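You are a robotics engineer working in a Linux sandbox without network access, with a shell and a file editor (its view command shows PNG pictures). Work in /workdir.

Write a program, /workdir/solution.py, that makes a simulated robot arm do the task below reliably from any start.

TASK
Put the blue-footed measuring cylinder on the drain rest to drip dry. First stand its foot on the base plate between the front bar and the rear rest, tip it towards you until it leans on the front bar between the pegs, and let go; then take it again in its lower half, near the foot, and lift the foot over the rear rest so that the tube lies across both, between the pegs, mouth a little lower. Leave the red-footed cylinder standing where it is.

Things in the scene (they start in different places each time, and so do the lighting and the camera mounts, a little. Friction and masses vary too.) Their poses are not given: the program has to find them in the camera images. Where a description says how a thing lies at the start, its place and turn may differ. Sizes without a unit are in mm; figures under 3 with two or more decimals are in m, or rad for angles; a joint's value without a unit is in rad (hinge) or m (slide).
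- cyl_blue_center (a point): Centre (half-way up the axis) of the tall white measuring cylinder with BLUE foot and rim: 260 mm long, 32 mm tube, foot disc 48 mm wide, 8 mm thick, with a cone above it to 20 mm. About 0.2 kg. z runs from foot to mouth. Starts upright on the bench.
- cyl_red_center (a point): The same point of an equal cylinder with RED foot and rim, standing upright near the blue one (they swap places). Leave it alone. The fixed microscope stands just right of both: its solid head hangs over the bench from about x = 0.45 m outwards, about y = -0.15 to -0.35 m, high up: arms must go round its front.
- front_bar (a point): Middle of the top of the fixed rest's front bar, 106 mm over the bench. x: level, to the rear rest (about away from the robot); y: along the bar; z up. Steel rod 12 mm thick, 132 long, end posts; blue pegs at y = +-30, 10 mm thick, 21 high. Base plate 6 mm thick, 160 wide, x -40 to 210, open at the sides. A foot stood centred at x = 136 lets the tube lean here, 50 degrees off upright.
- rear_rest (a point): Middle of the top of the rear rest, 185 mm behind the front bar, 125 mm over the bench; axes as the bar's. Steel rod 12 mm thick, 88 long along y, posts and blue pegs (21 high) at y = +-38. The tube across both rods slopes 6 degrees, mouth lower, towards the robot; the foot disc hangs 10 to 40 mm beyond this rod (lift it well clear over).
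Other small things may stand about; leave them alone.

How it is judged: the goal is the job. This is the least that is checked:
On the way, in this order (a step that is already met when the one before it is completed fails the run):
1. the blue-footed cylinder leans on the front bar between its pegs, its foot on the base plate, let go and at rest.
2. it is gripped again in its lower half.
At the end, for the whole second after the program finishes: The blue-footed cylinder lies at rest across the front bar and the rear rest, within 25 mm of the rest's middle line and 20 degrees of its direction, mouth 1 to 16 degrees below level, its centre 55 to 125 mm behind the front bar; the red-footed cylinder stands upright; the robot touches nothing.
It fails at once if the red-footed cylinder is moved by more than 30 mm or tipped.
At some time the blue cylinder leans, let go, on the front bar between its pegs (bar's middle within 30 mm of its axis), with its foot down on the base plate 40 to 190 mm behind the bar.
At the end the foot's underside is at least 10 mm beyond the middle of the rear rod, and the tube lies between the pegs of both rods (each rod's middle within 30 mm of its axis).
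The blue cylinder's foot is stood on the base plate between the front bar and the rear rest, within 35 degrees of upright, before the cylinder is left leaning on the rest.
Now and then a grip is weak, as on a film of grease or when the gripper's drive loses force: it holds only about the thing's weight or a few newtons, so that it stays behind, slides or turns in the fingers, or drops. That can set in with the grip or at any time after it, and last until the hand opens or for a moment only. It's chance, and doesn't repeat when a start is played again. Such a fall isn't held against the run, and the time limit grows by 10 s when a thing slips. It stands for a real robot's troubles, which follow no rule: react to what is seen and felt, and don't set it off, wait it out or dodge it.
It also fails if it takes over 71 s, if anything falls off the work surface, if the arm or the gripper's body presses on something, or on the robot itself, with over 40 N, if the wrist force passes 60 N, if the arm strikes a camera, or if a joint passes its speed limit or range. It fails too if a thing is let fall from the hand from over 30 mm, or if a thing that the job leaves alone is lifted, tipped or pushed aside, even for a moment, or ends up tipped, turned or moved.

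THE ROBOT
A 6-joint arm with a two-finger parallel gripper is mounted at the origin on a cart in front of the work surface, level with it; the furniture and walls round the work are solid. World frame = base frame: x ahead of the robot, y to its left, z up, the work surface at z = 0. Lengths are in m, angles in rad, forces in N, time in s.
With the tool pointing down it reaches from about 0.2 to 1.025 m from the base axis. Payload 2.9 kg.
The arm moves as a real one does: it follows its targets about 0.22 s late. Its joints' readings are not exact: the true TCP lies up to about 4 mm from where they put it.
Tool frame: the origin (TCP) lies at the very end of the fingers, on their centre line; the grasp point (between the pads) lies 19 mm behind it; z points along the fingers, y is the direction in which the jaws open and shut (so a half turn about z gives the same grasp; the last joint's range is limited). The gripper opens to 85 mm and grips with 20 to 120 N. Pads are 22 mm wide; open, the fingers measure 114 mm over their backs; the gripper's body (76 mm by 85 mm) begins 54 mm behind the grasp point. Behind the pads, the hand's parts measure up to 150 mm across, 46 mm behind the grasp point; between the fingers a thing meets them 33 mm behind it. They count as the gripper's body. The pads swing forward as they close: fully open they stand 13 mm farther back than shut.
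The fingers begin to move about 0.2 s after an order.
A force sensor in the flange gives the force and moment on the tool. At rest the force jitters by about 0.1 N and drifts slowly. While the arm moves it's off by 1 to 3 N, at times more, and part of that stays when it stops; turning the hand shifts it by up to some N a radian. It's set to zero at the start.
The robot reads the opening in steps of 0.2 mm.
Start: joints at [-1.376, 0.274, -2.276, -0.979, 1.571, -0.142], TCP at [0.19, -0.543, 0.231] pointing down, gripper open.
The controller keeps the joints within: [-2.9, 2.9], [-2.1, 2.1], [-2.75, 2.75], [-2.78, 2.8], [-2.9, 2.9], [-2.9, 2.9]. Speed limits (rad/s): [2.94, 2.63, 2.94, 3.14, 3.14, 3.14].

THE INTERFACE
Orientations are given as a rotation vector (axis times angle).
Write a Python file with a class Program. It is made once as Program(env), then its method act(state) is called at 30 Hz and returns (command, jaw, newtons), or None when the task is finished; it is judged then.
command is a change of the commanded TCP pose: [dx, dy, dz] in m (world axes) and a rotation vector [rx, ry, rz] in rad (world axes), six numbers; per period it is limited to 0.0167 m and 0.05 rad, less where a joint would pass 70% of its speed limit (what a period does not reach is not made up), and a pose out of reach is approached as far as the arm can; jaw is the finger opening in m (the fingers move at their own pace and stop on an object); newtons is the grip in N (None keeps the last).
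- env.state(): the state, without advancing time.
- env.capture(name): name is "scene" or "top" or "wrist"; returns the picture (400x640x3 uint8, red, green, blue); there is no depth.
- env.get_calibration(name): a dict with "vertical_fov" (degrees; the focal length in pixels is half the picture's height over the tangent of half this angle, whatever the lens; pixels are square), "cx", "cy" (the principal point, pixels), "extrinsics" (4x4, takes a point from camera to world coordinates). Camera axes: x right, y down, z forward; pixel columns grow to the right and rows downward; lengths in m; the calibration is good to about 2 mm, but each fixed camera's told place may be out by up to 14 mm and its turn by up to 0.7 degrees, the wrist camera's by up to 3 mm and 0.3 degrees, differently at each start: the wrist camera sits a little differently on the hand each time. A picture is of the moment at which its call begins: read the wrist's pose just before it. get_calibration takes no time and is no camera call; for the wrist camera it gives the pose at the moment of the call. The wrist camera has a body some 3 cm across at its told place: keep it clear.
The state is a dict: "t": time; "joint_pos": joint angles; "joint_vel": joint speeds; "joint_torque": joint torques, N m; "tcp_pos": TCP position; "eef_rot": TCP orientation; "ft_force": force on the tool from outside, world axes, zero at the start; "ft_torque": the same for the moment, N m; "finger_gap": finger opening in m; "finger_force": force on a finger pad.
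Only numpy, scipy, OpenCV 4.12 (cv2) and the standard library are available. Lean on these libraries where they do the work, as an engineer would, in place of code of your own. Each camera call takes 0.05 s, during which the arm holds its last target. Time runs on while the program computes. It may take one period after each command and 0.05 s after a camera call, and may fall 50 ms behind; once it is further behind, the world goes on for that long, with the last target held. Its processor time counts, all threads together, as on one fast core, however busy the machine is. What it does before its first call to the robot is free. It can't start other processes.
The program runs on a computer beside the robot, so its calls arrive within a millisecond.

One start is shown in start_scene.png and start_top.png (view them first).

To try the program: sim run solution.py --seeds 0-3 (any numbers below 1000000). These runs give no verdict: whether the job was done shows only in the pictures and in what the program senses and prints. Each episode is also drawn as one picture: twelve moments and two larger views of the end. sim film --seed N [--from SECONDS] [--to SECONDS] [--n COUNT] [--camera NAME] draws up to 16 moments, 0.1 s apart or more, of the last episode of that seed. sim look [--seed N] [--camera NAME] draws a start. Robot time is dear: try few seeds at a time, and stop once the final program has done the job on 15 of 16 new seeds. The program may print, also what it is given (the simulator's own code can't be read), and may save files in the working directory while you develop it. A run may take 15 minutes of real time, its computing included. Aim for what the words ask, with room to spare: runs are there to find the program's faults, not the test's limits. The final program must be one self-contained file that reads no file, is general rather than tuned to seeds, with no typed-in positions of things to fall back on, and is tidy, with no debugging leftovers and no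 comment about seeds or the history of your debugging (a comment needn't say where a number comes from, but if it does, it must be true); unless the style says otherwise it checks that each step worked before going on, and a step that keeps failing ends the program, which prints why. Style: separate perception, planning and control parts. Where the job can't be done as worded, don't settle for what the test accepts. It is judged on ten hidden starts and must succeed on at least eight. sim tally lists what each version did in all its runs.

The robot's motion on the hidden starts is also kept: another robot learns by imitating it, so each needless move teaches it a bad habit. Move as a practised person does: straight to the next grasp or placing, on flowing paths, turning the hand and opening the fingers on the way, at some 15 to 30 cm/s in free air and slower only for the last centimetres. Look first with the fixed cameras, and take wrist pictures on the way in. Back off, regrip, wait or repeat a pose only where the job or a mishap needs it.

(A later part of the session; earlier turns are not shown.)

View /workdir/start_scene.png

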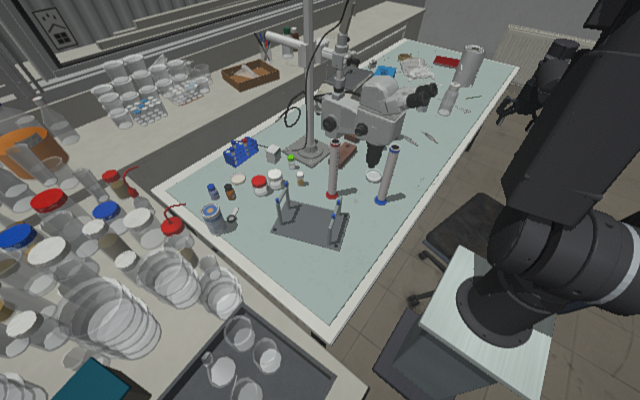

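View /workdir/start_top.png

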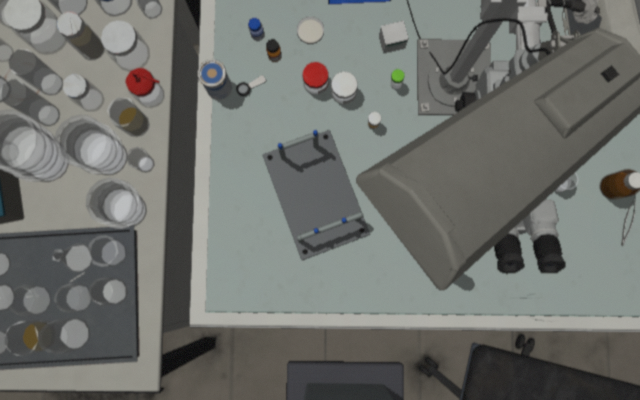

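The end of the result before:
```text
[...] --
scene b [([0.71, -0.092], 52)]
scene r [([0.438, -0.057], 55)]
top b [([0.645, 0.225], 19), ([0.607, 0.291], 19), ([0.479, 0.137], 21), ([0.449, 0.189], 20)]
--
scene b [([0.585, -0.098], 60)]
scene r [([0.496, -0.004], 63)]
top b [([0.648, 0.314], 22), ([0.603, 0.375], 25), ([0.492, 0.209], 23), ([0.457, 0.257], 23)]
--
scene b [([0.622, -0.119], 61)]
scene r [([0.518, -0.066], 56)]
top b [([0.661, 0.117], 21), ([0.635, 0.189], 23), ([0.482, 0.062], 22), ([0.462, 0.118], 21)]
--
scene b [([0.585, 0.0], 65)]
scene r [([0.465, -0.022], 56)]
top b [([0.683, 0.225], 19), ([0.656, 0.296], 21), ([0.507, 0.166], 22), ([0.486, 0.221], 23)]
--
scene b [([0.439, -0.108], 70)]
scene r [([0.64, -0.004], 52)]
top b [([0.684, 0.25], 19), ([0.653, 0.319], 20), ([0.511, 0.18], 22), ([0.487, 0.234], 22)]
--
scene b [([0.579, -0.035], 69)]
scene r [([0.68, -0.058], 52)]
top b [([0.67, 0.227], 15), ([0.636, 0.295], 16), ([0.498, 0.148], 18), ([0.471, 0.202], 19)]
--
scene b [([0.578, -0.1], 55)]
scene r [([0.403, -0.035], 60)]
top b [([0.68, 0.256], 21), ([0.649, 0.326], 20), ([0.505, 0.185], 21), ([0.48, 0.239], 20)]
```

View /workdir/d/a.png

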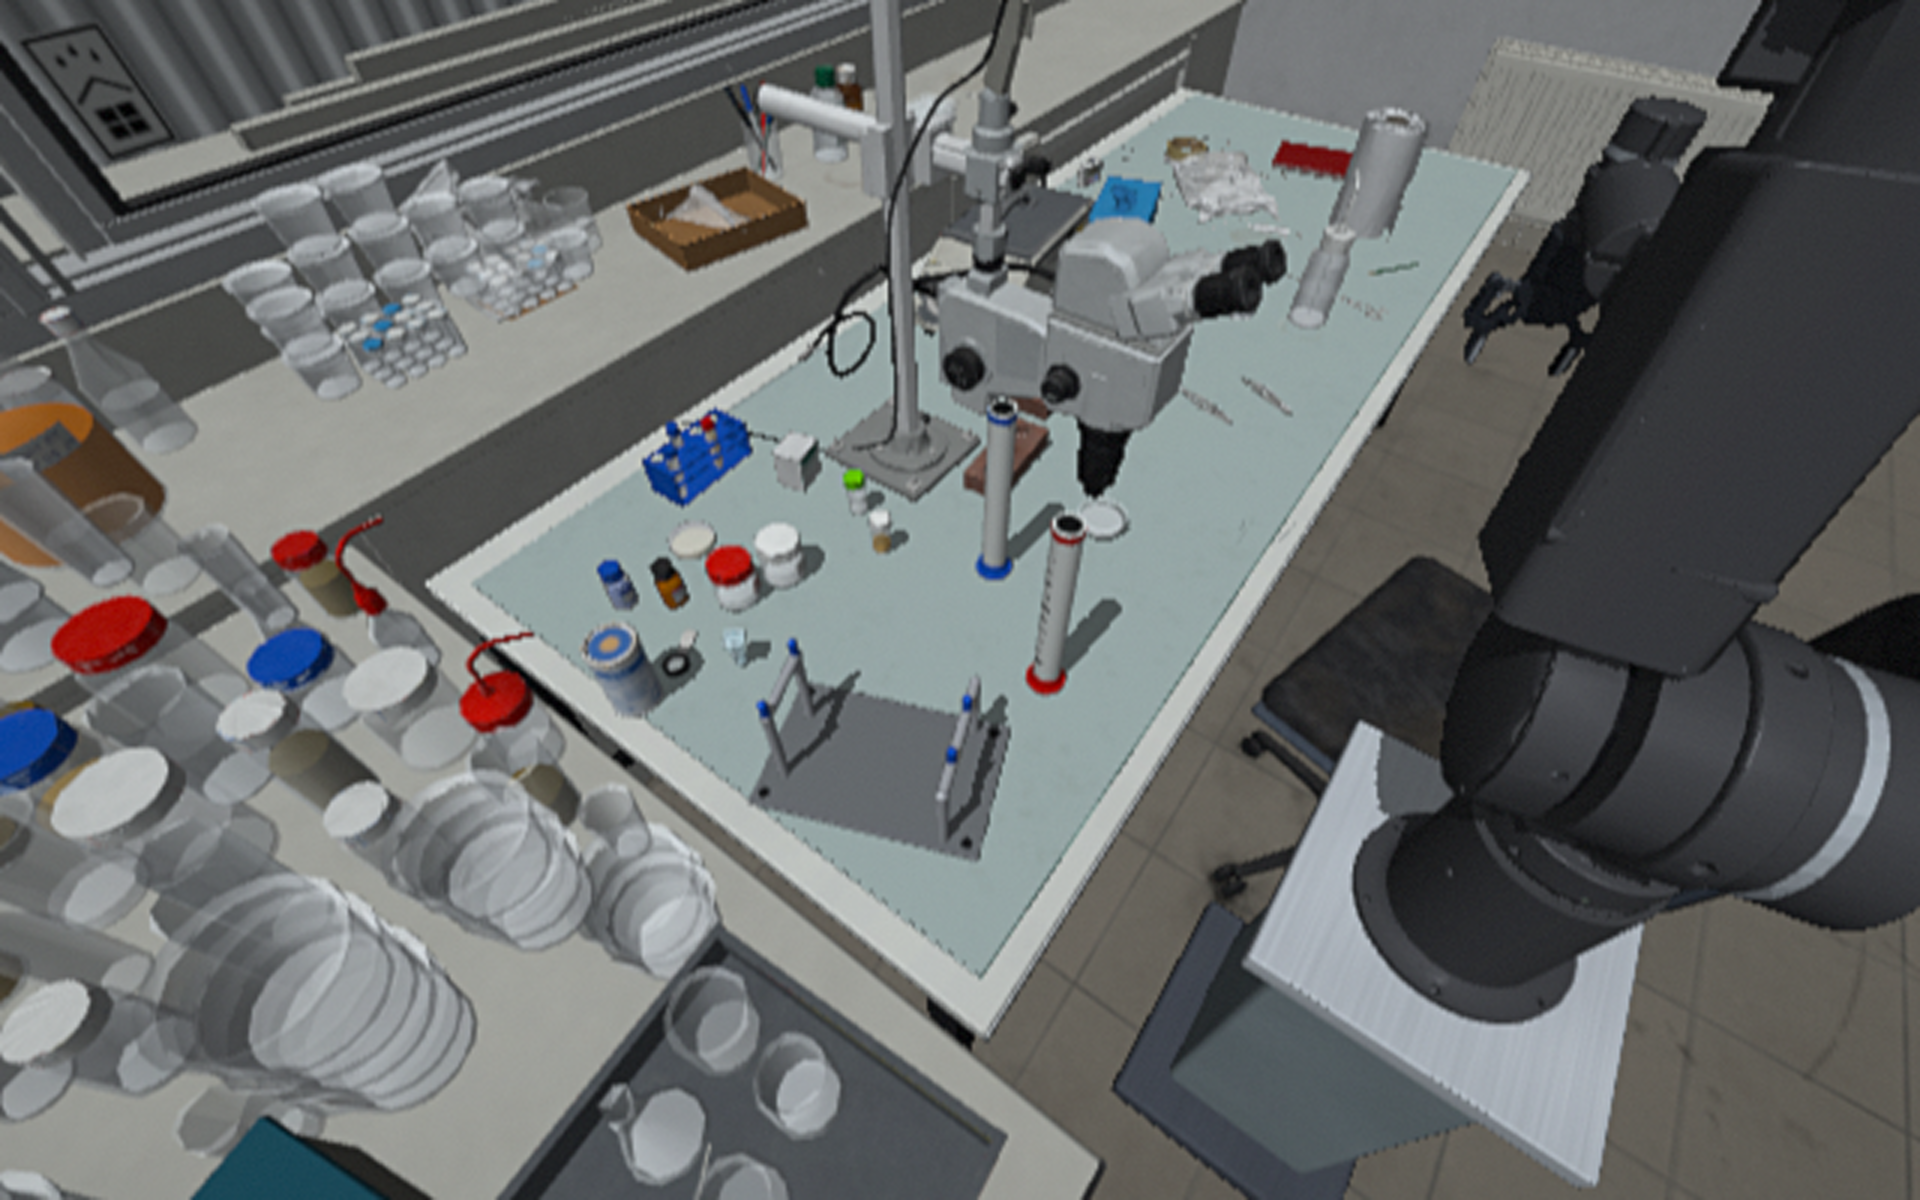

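```bash
cd /workdir; cat > dev/survey.py <<'E'
import numpy as np, pickle
from scipy.spatial.transform import Rotation as R, Slerp
def ori(yaw,pitch=0,roll=0):
    return R.from_euler('z',yaw,degrees=True)*R.from_euler('y',pitch,degrees=True)*R.from_euler('x',180+roll,degrees=True)
class Program:
    def __init__(s, env):
        s.env=env; s.g=s.run(); s.log=[]; s.pics=[]
    def act(s, st):
        s.st=st; s.log.append(st)
        c=next(s.g,None)
        if c is None:
            pickle.dump((s.log,s.pics),open('/workdir/d/survey.pk','wb')); return None
        return c,0.085,None
    def go(s,p,r,T):
        p0,r0=s.p,s.r; sl=Slerp([0,1],R.concatenate([r0,r])); n=int(T*30)
        for i in range(1,n+1):
            a=(1-np.cos(np.pi*i/n))/2; q=p0+a*(np.array(p)-p0); rr=sl(a)
            c=np.r_[q-s.p,(rr*s.r.inv()).as_rotvec()]; s.p,s.r=q,rr; yield c
        for i in range(14): yield np.zeros(6)
        o={'st':s.env.state()}
        for n in ('wrist','scene','top'): o[n]=(s.env.get_calibration(n),s.env.capture(n))
        s.pics.append(o); print(o['st']['joint_pos'].round(2),o['st']['tcp_pos'].round(3),o['st']['ft_force'].round(1))
    def run(s):
        s.p=s.st['tcp_pos'].copy(); s.r=R.from_rotvec(s.st['eef_rot'])
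        yield from s.go([.28,-.33,.42],ori(-10,-45),2.5)
        yield from s.go([.34,-.12,.42],ori(-20,-45),2)
        yield from s.go([.38,.0,.38],ori(-30,-35),2)
        yield from s.go([.5,.08,.38],ori(0,0,-40),2.5)
        yield from s.go([.65,.1,.38],ori(0,0,-40),1.5)
        yield from s.go([.58,.1,.33],ori(20,0,0),2)
        yield from s.go([.58,.2,.3],ori(25,25,0),2)
        yield from s.go([.45,.18,.25],ori(25,-25,0),2)
E
sim run dev/survey.py --seeds 0; ls pics
cat > dev/u.py <<'E'
import pickle,cv2,numpy as np
from scipy.spatial.transform import Rotation as R
np.set_printoptions(suppress=True,precision=4,linewidth=160)
def sv(n,im): cv2.imwrite(n,im[...,::-1])
def grid(L,c):
    L=list(L)
    while len(L)%c: L.append(L[0]*0)
    return np.vstack([np.hstack(L[i:i+c]) for i in range(0,len(L),c)])
def ray(c,u,v):
    f=200/np.tan(np.radians(c['vertical_fov']/2));E=c['extrinsics']
    d=E[:3,:3]@[(u-c['cx'])/f,(v-c['cy'])/f,1];return E[:3,3],d/np.linalg.norm(d)
def bp(c,u,v,z):
    o,d=ray(c,u,v);return o+d*(z-o[2])/d[2]
def tri(*obs):
    A=0;b=0
    for c,u,v in obs:
        o,d=ray(c,u,v);M=np.eye(3)-np.outer(d,d);A=A+M;b=b+M@o
    return np.linalg.solve(A,b)
def pj(c,P):
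    f=200/np.tan(np.radians(c['vertical_fov']/2));E=c['extrinsics']
    q=(np.asarray(P)-E[:3,3])@E[:3,:3];return q[...,:2]/q[...,2:]*f+[c['cx'],c['cy']]
E
python3 -c "
from dev.u import *
L,P=pickle.load(open('d/survey.pk','rb'))
sv('d/a.png',grid([p['wrist'][1] for p in P],3));sv('d/b.png',grid([p['scene'][1] for p in P],3))"
```

View /workdir/d/a.png

View /workdir/d/b.png

```text
seed 0: ran (22.73 s)
  peaks (forces smoothed over 0.04 s; joint_speed as a share of its limit): {'wrist_N': 0.91, 'joint_speed': 0.4}
  printed:
    [-1.44 -0.48 -2.68 -0.93  2.31 -1.15] [ 0.28  -0.33   0.419] [-2.9 -1.5 -2.8]
    [-0.97 -1.03 -2.75 -0.77  2.02 -0.5 ] [ 0.308 -0.135  0.478] [-3.1 -1.9 -3.2]
    [-0.2  -0.8  -2.72 -0.91  1.45  0.27] [ 0.343 -0.016  0.449] [-2.6 -0.8 -2.3]
    [ 0.24 -0.18 -1.99 -0.    0.96  0.34] [0.463 0.064 0.449] [-6.3 -3.3 -2.5]
    [ 0.22  0.15 -1.68 -0.04  0.95  0.31] [0.613 0.084 0.449] [-6.9 -2.7 -1.3]
    [-0.01 -0.05 -2.01 -0.33  1.6  -0.36] [0.544 0.084 0.399] [-5.7 -3.  -0.1]
    [ 0.21  0.23 -1.58  0.25  1.51 -0.2 ] [0.543 0.184 0.369] [-5.9 -5.   2.1]
    [ 0.11 -0.08 -2.75 -1.45  1.73 -0.31] [0.418 0.166 0.324] [-5.8 -3.1 -1.2]
seed 0 drawn, picture: /workdir/pics/film_9_0.png
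1 run
film_9_0.png
```

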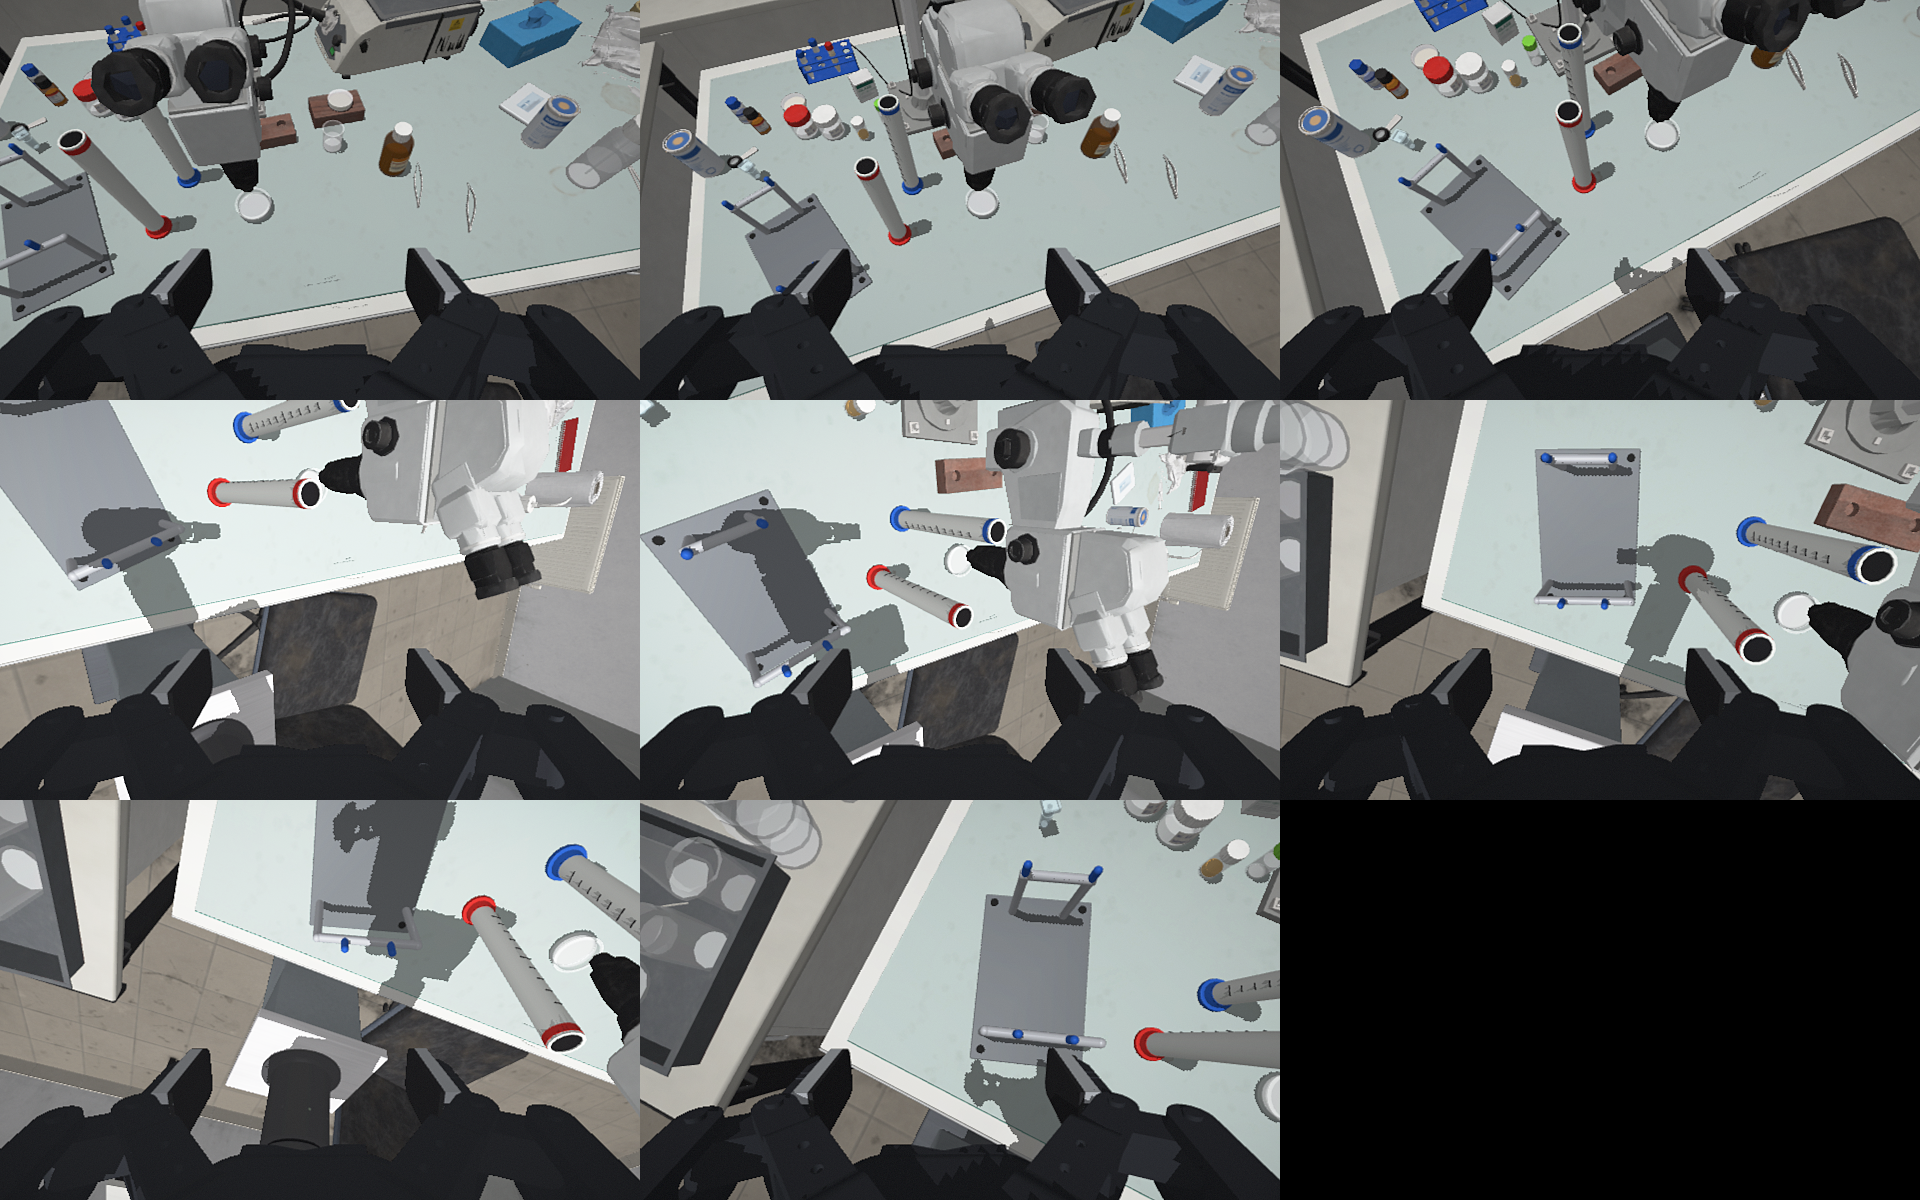

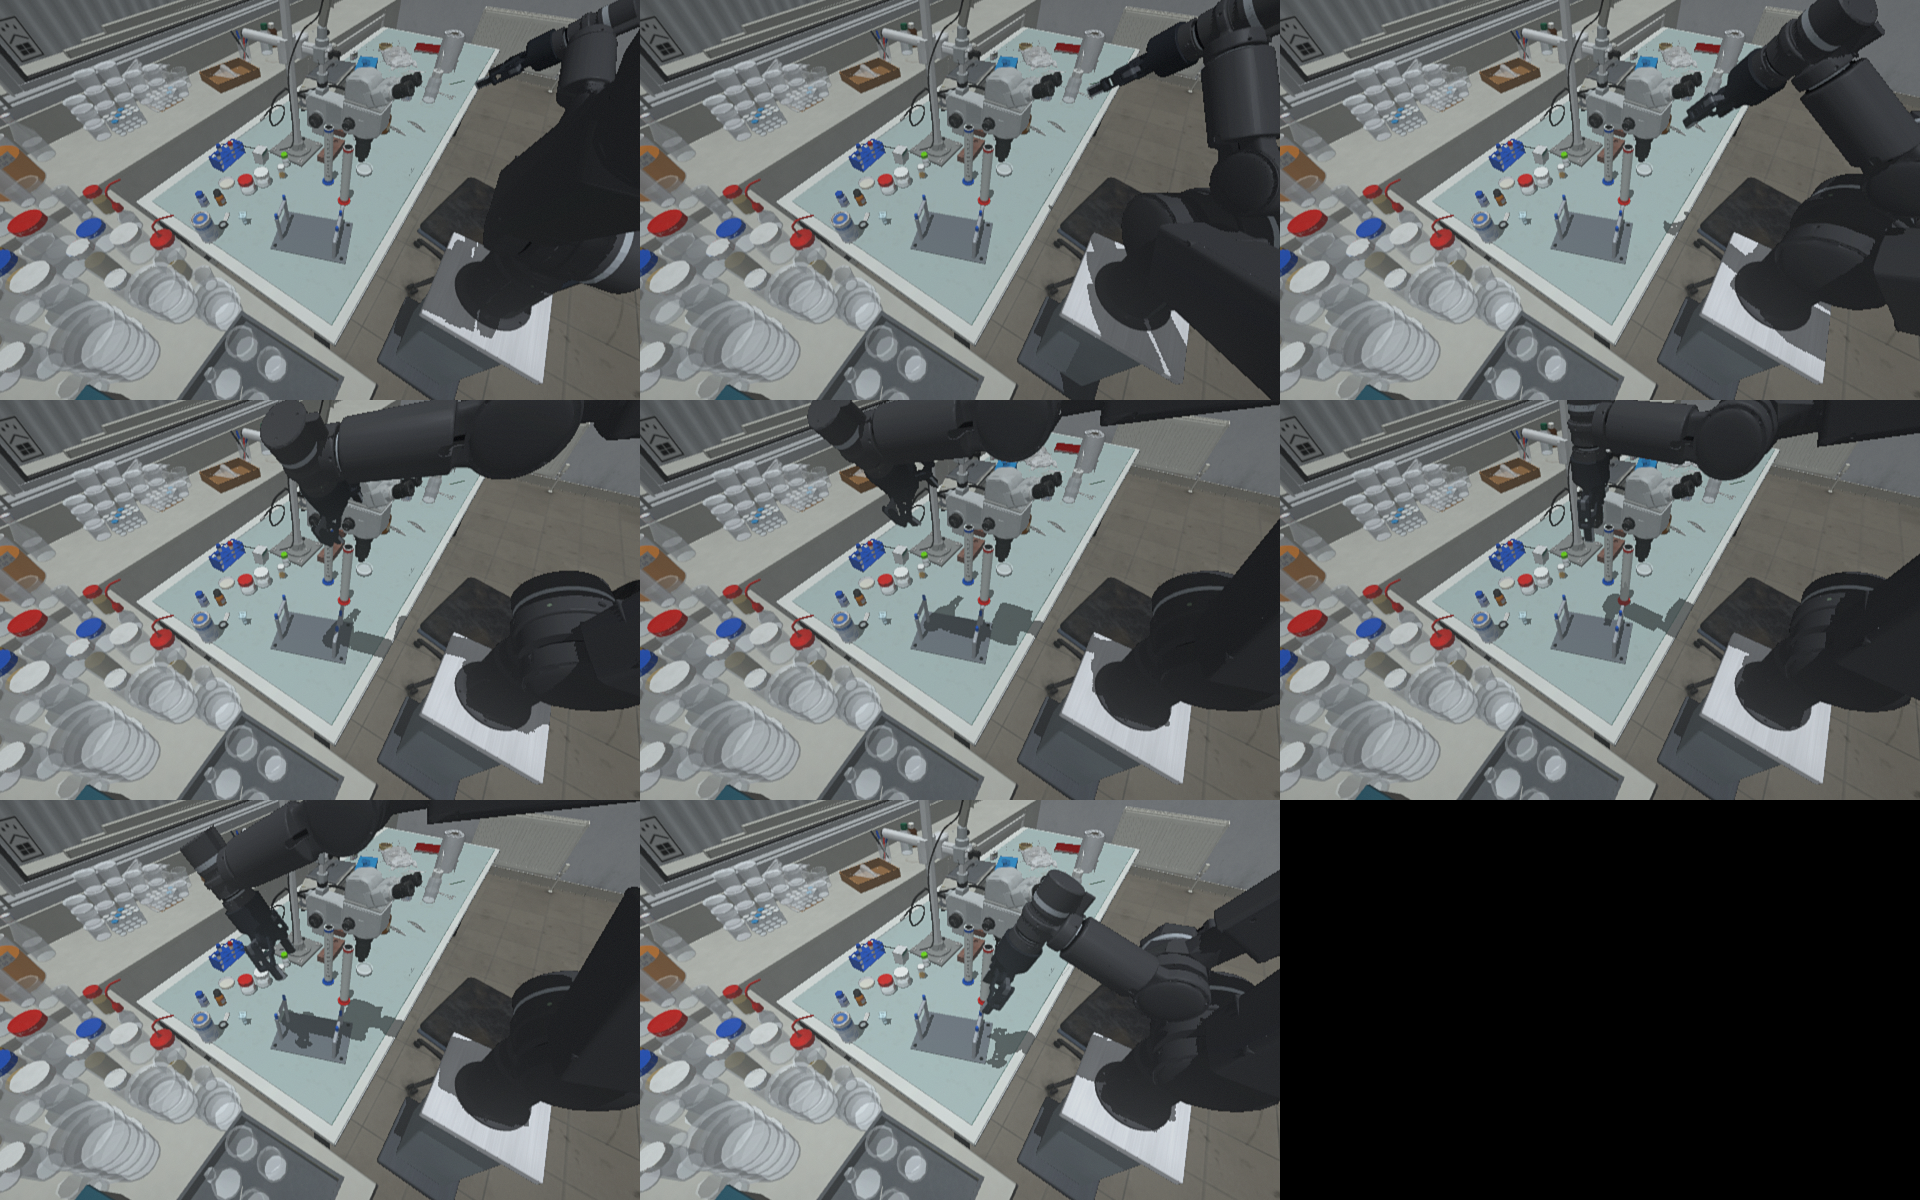

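```bash
cd /workdir; cat > dev/kin.py <<'E'
from dev.u import *
from scipy.optimize import least_squares
L,P=pickle.load(open('d/survey.pk','rb'))
Q=np.array([s['joint_pos'] for s in L]);X=np.array([s['tcp_pos'] for s in L]);RR=R.from_rotvec([s['eef_rot'] for s in L])
import itertools
def rot(a,q): return R.from_rotvec(np.outer(q,a))
z=np.array([0,0,1.]);y=np.array([0,1.,0]);x=np.array([1.,0,0])
best=[]
for s2,s3,s4,s5,s6 in itertools.product([1,-1],repeat=5):
  for n5,a5 in (('z',z),('x',x)):
   for n6,a6 in (('y',y),('z',z),('x',x)):
    r=rot(z,Q[:,0])*rot(y,s2*Q[:,1]+s3*Q[:,2]+s4*Q[:,3])*rot(a5,s5*Q[:,4])*rot(a6,s6*Q[:,5])
    d=r.inv()*RR;m=d.mean();best.append(((d*m.inv()).magnitude().mean(),s2,s3,s4,s5,s6,n5,n6,m.as_matrix().round(3).tolist()))
best.sort()
for b in best[:3]:print(b)
_,s2,s3,s4,s5,s6,n5,n6,M=best[0]
r1=rot(z,Q[:,0]);r2=r1*rot(y,s2*Q[:,1]);r3=r2*rot(y,s3*Q[:,2]);r4=r3*rot(y,s4*Q[:,3])
A=np.stack([np.tile(z,(len(Q),1)),r1.apply(x),r1.apply(y),r2.apply(z),r2.apply(x),r3.apply(z),r3.apply(x),r4.apply(z),r4.apply(x),RR.apply(z),RR.apply(x),RR.apply(y)],-1).reshape(-1,12)
s=np.linalg.lstsq(A,X.ravel(),rcond=None)[0];print(s,np.abs(A@s-X.ravel()).max())
W=[p['wrist'][0] for p in P];S=P[0]['scene'][0]
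print('eyeL',tri((W[0],125,82),(W[1],365,120),(W[3],490,180)))
print('eyeR',tri((W[0],218,68),(W[1],428,97)))
print('knob',tri((W[3],378,35),(W[4],380,150),(W[2],345,42)))
print('knob2',tri((W[4],368,48),(S,320,123)))
print('corner low',tri((W[0],190,168),(W[3],365,118),(W[4],368,220)))
print('corner hi',tri((W[0],168,108),(W[3],425,124),(W[4],410,228)))
print('blue',tri((W[1],248,102),(W[4],357,130),(W[5],595,166)),'red',tri((W[1],227,166),(W[4],322,216),(W[5],477,248)))
sv('d/a.png',grid([cv2.resize(P[i]['wrist'][1],None,fx=1.5,fy=1.5) for i in (1,3,4,5)],2))
E
python3 -m dev.kin
```

View /workdir/pics/film_9_0.png

```text
(np.float64(4.352213532921217e-15), 1, -1, 1, 1, -1, 'z', 'y', [[0.0, -1.0, 0.0], [0.0, -0.0, -1.0], [1.0, 0.0, 0.0]])
(np.float64(0.26227434310294234), 1, -1, 1, -1, 1, 'x', 'y', [[-0.087, -0.238, 0.967], [-0.967, -0.212, -0.139], [0.238, -0.948, -0.212]])
(np.float64(0.3776328281354069), 1, 1, -1, -1, -1, 'z', 'y', [[-0.021, 1.0, -0.02], [-0.267, -0.025, -0.963], [-0.964, -0.015, 0.267]])
[ 0.3215 -0.      0.0815  0.458   0.      0.3667  0.      0.2407  0.      0.2269 -0.      0.    ] 1.1657341758564144e-15
eyeL [ 0.436  -0.223   0.4007]
eyeR [ 0.4365 -0.2879  0.4031]
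knob [ 0.6016 -0.199   0.2406]
knob2 [ 0.7534 -0.2686  0.1432]
corner low [ 0.49   -0.204   0.2212]
corner hi [ 0.4975 -0.2107  0.3105]
blue [ 0.6355 -0.1324  0.2577] red [ 0.5307 -0.0783  0.2565]
```

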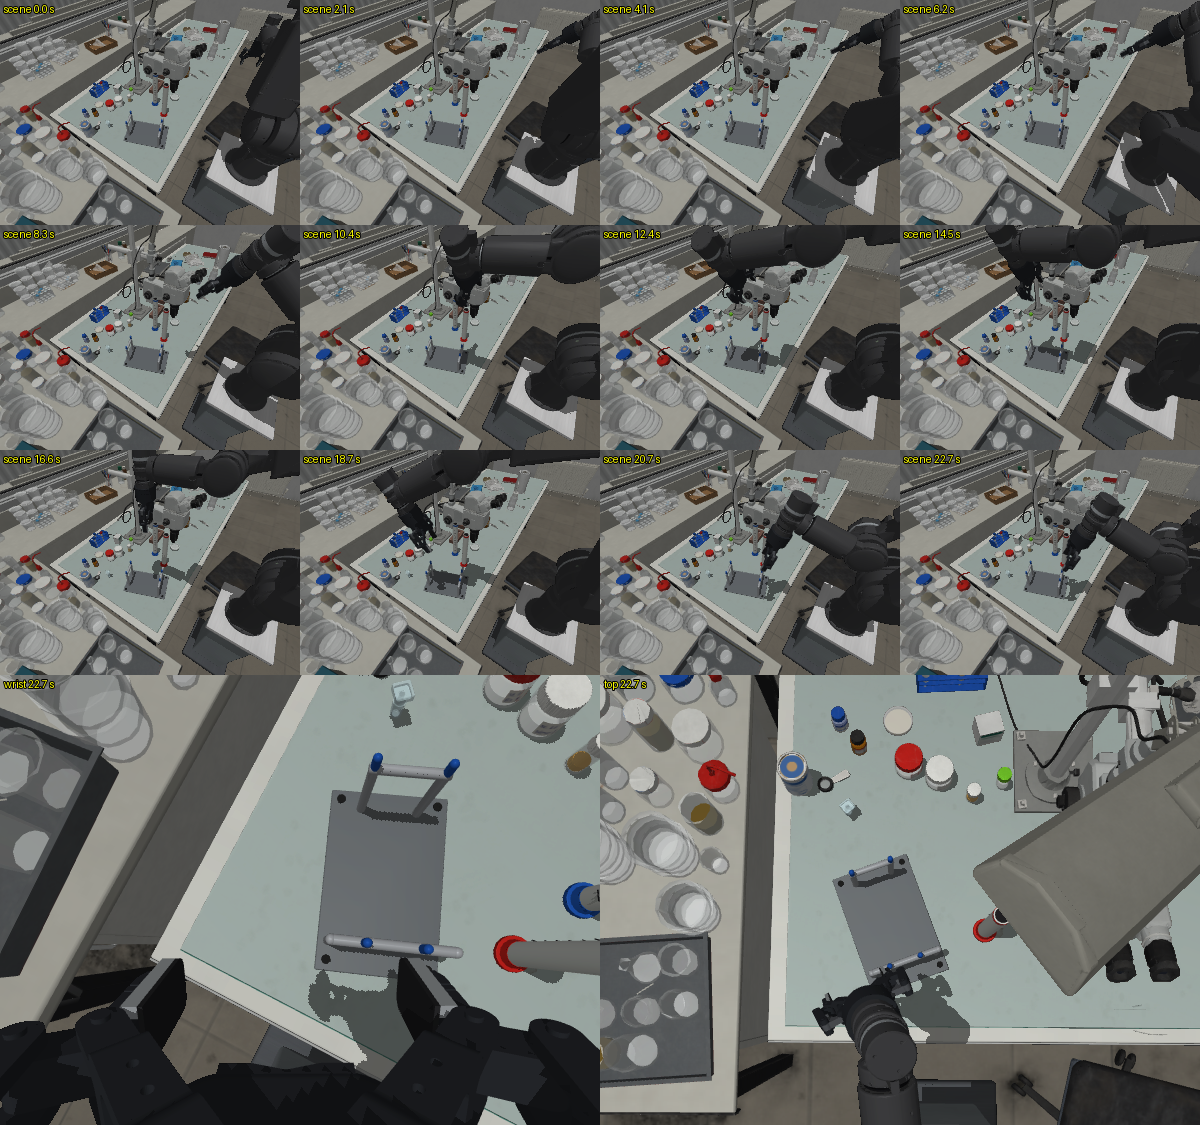

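```bash
cd /workdir; for s in $(seq 10 25); do sim look --seed $s --camera scene >/dev/null; done; ls pics; python3 -c "
from dev.u import *
import glob
L,P=pickle.load(open('d/survey.pk','rb'))
def c(im,u,v,r=50): return cv2.resize(np.pad(im,((r,r),(r,r),(0,0)))[v:v+2*r,u:u+2*r],(450,450),interpolation=cv2.INTER_CUBIC)
sv('d/a.png',grid([c(P[5]['wrist'][1],590,165),c(P[6]['wrist'][1],570,65),c(P[6]['wrist'][1],560,230),c(P[7]['wrist'][1],420,70),c(P[7]['wrist'][1],405,235),c(P[4]['wrist'][1],355,130),c(P[0]['scene'][1],335,150,40),c(P[6]['top'][1],320,200,200)],4))
f=sorted(glob.glob('pics/look*'));print(cv2.imread(f[0]).shape)
cv2.imwrite('d/b.png',grid([cv2.resize(cv2.imread(x)[100:300,190:440],None,fx=2,fy=2,interpolation=cv2.INTER_CUBIC) for x in f],4))
"
```

View /workdir/d/a.png

View /workdir/d/b.png

```text
film_9_0.png
look_1.png
look_10.png
look_11.png
look_12.png
look_13.png
look_14.png
look_15.png
look_16.png
look_2.png
look_3.png
look_4.png
look_5.png
look_6.png
look_7.png
look_8.png
look_9.png
(400, 640, 3)
```

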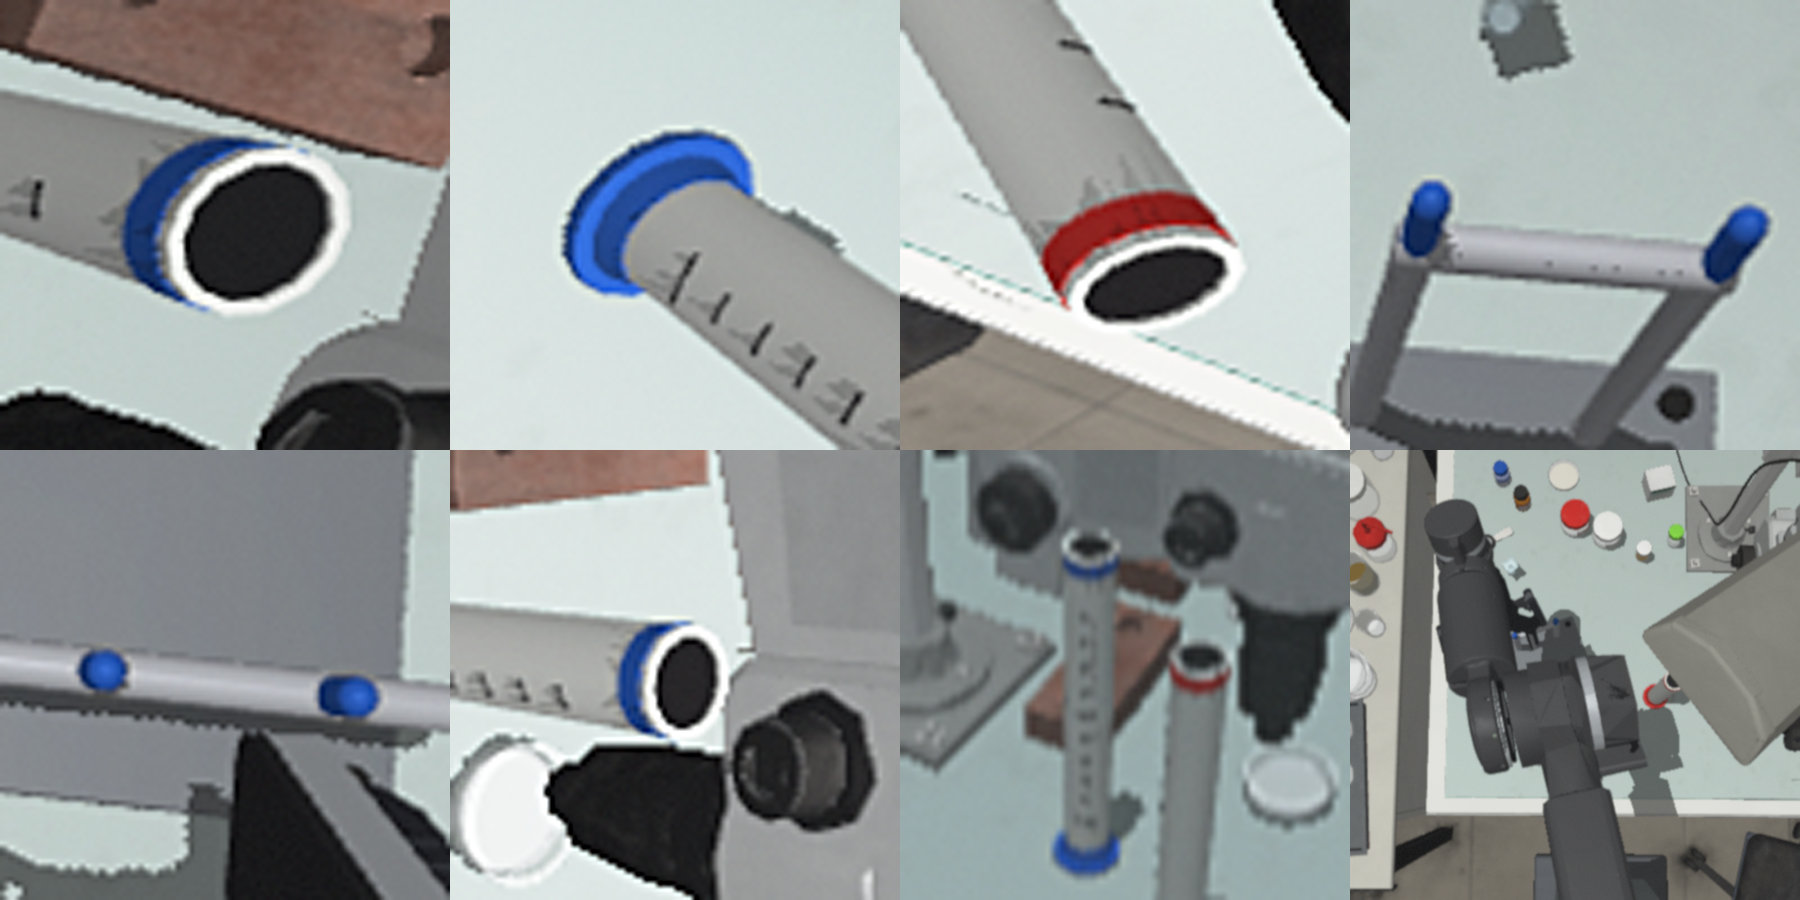

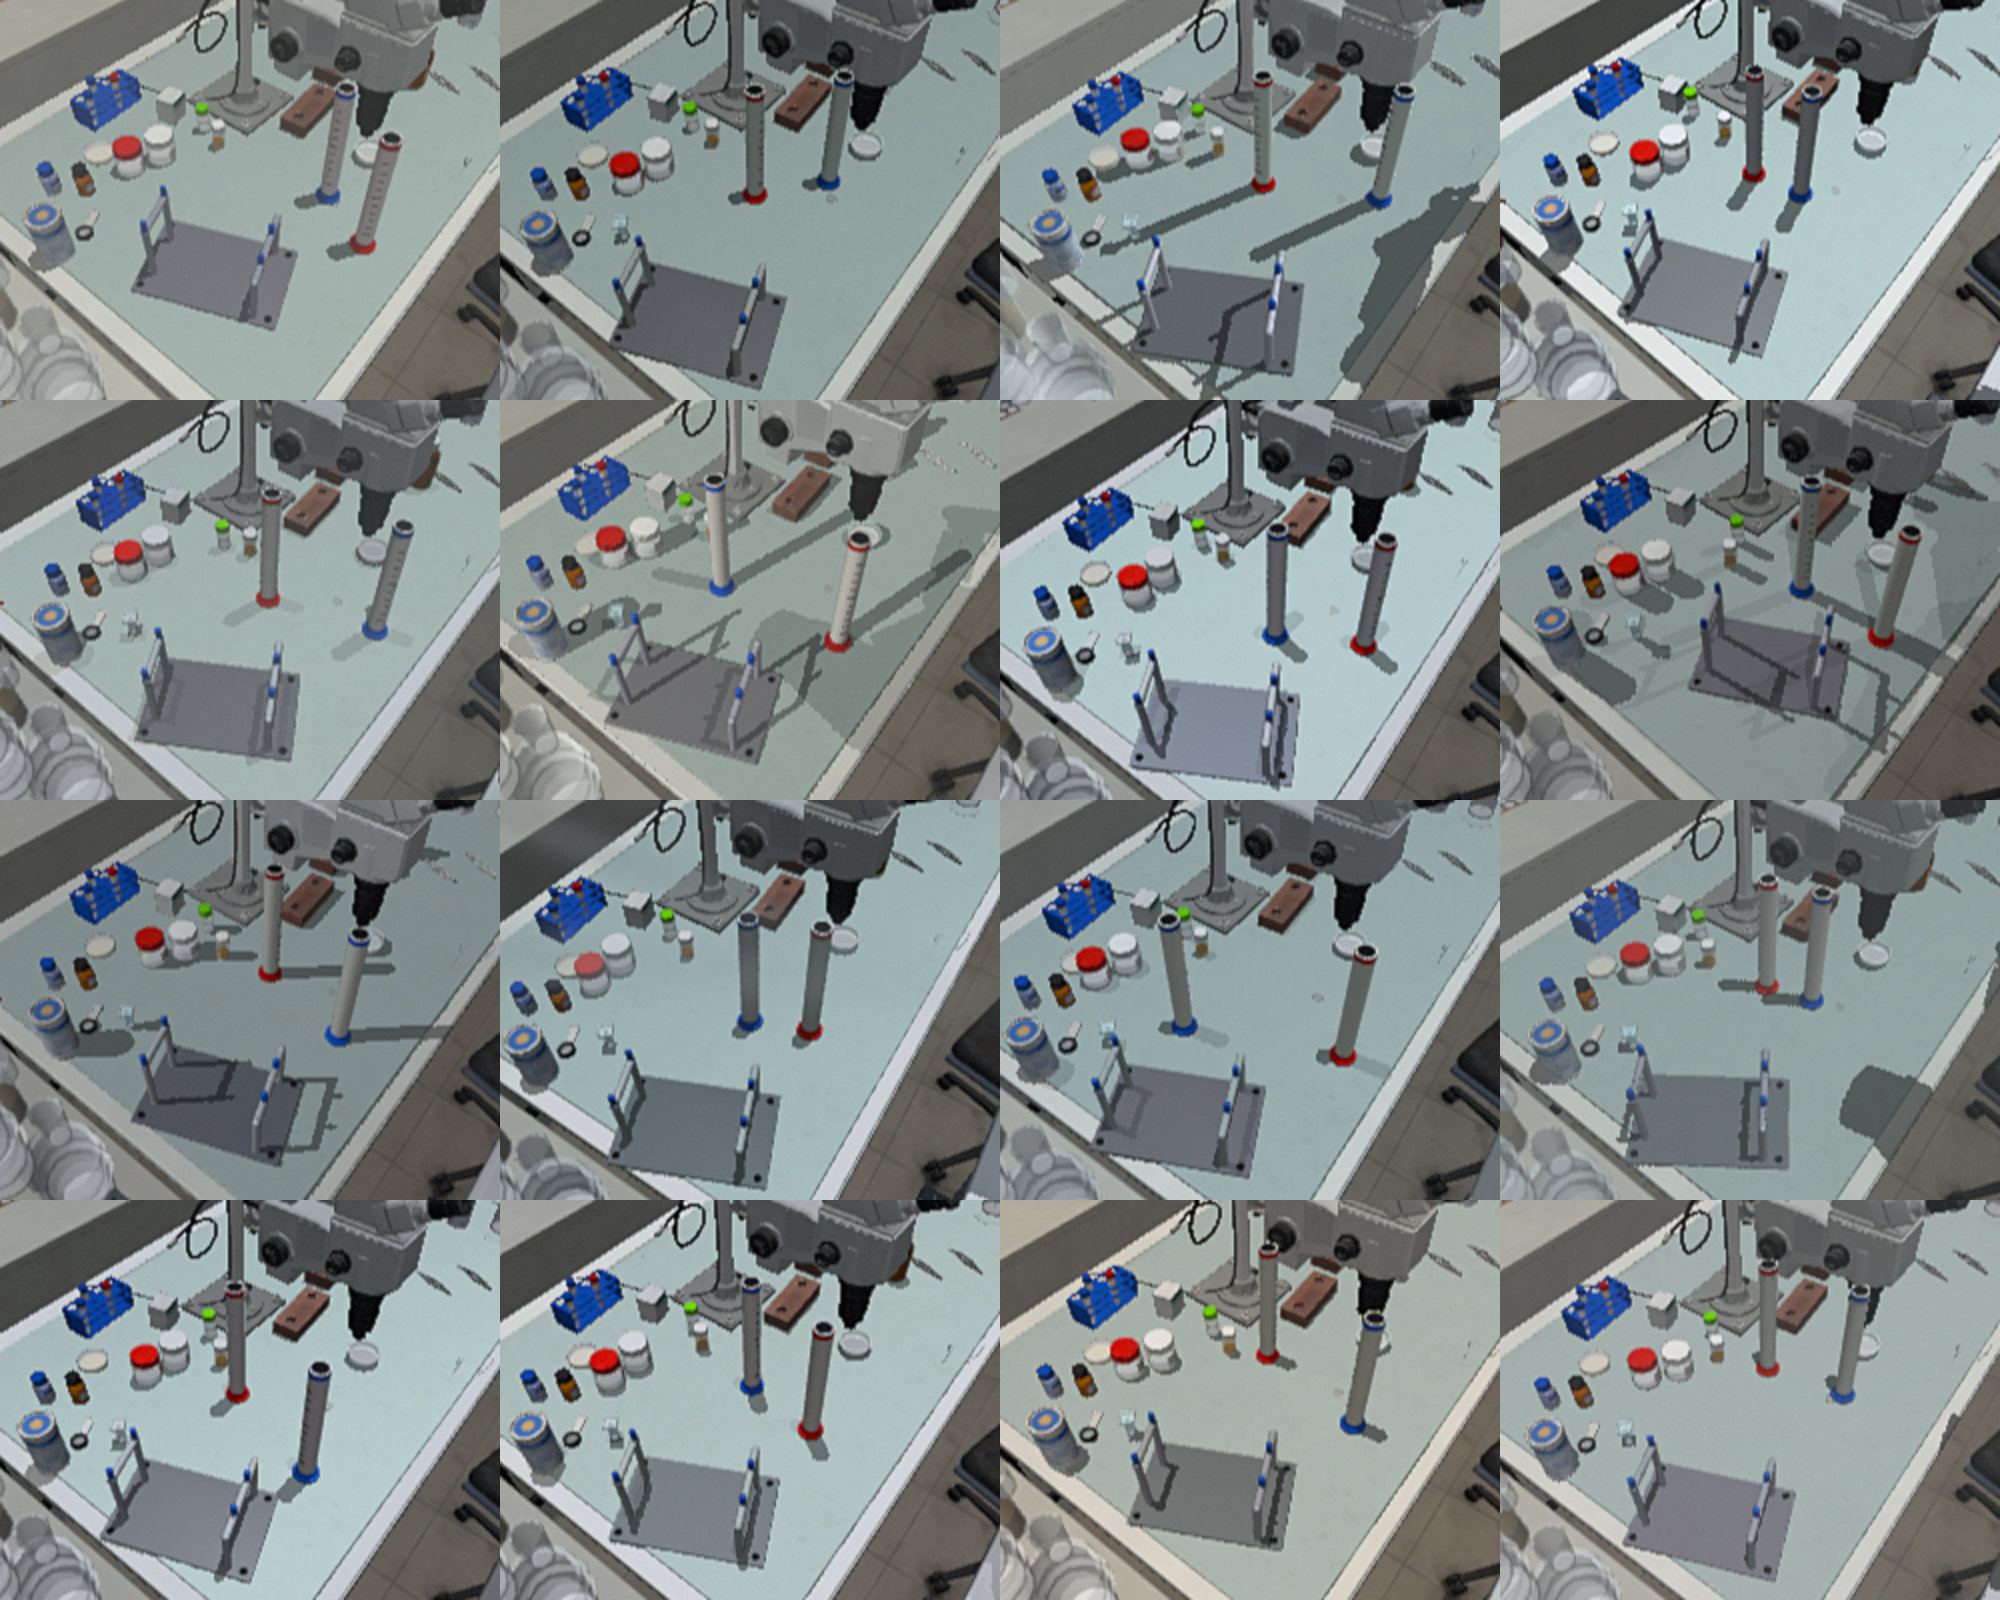

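```bash
cd /workdir; cat > dev/fit.py <<'E'
from dev.u import *
from scipy.optimize import least_squares
L,P=pickle.load(open('d/survey.pk','rb'))
def blobs(im,col):
    f=im.astype(np.float32);a=f[...,2 if col=='b' else 0];o=np.maximum(f[...,1],f[...,0 if col=='b' else 2])
    m=((a-o)>(0.24 if col=='b' else .42)*a)&(a-o>14)
    k,l,s,c=cv2.connectedComponentsWithStats(m.astype('u1'));return np.c_[c,s[:,4]][1:]
V=[p['wrist'] for p in P]+[P[0]['scene'],P[0]['top']]
pts={'fr':(.482,.062,.118),'fl':(.462,.118,.118),'rr':(.661,.117,.137),'rl':(.635,.189,.137)}
for n,p in pts.items():
    p=np.array(p)
    for it in range(3):
        ob=[]
        for i,(c,im) in enumerate(V[:8]):
            b=blobs(im,'b');q=pj(c,p)
            if not len(b):continue
            d=np.hypot(*(b[:,:2]-q).T);j=d.argmin()
            if d[j]<(22,6,3)[it]:ob.append((c,*b[j,:2]));
        p=tri(*ob)
    print(n,p,[ (np.array(o[1:]).round().tolist(),(pj(o[0],p)-o[1:]).round(1).tolist()) for o in ob])
    for c,im in V[8:]:
        b=blobs(im,'b');q=pj(c,p);j=np.hypot(*(b[:,:2]-q).T).argmin();print('   fixed',b[j,:2]-q,b[j,2])
S=P[0]['scene'];T=P[0]['top']
sv('d/a.png',np.vstack([cv2.resize(x[1],None,fx=2,fy=2,interpolation=cv2.INTER_CUBIC) for x in (S,T)]))
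E
python3 -m dev.fit
```

View /workdir/d/a.png

```text
fr [0.4744 0.0572 0.1174] [([32.0, 244.0], [0.1, -2.3]), ([172.0, 262.0], [2.7, 1.1]), ([239.0, 227.0], [-0.6, -0.8]), ([156.0, 141.0], [-0.2, 0.6]), ([187.0, 245.0], [0.7, 1.2]), ([324.0, 204.0], [-0.9, -0.5]), ([391.0, 149.0], [-1.3, -0.0]), ([432.0, 239.0], [-0.4, -1.0])]
   fixed [2.2927 1.195 ] 16.0
   fixed [-2.0487 -3.8882] 19.0
fl [0.4534 0.1128 0.1156] [([140.0, 288.0], [2.0, -0.8]), ([213.0, 257.0], [-1.0, -0.7]), ([107.0, 163.0], [0.7, 0.9]), ([146.0, 271.0], [0.9, 0.6]), ([281.0, 203.0], [-0.7, -0.3]), ([344.0, 145.0], [-1.0, -0.3]), ([377.0, 234.0], [-0.8, -0.5])]
   fixed [2.0778 0.9855] 18.0
   fixed [-2.6401 -4.4065] 19.0
rr [0.6495 0.1125 0.1335] [([15.0, 148.0], [1.2, -0.8]), ([128.0, 181.0], [0.5, -0.6]), ([161.0, 148.0], [0.1, 0.0]), ([122.0, 123.0], [0.5, 1.4]), ([332.0, 57.0], [-1.3, 0.2]), ([455.0, 74.0], [-1.3, -0.4])]
   fixed [1.3964 0.539 ] 13.0
   fixed [-1.8991 -5.0636] 18.0
rl [0.6242 0.184  0.1325] [([87.0, 205.0], [0.7, -0.8]), ([124.0, 181.0], [0.4, 0.1]), ([46.0, 153.0], [1.1, 0.7]), ([266.0, 58.0], [-0.6, -0.2]), ([386.0, 68.0], [-1.4, -0.5])]
   fixed [1.5756 0.497 ] 16.0
   fixed [-2.1591 -4.7568] 21.0
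```

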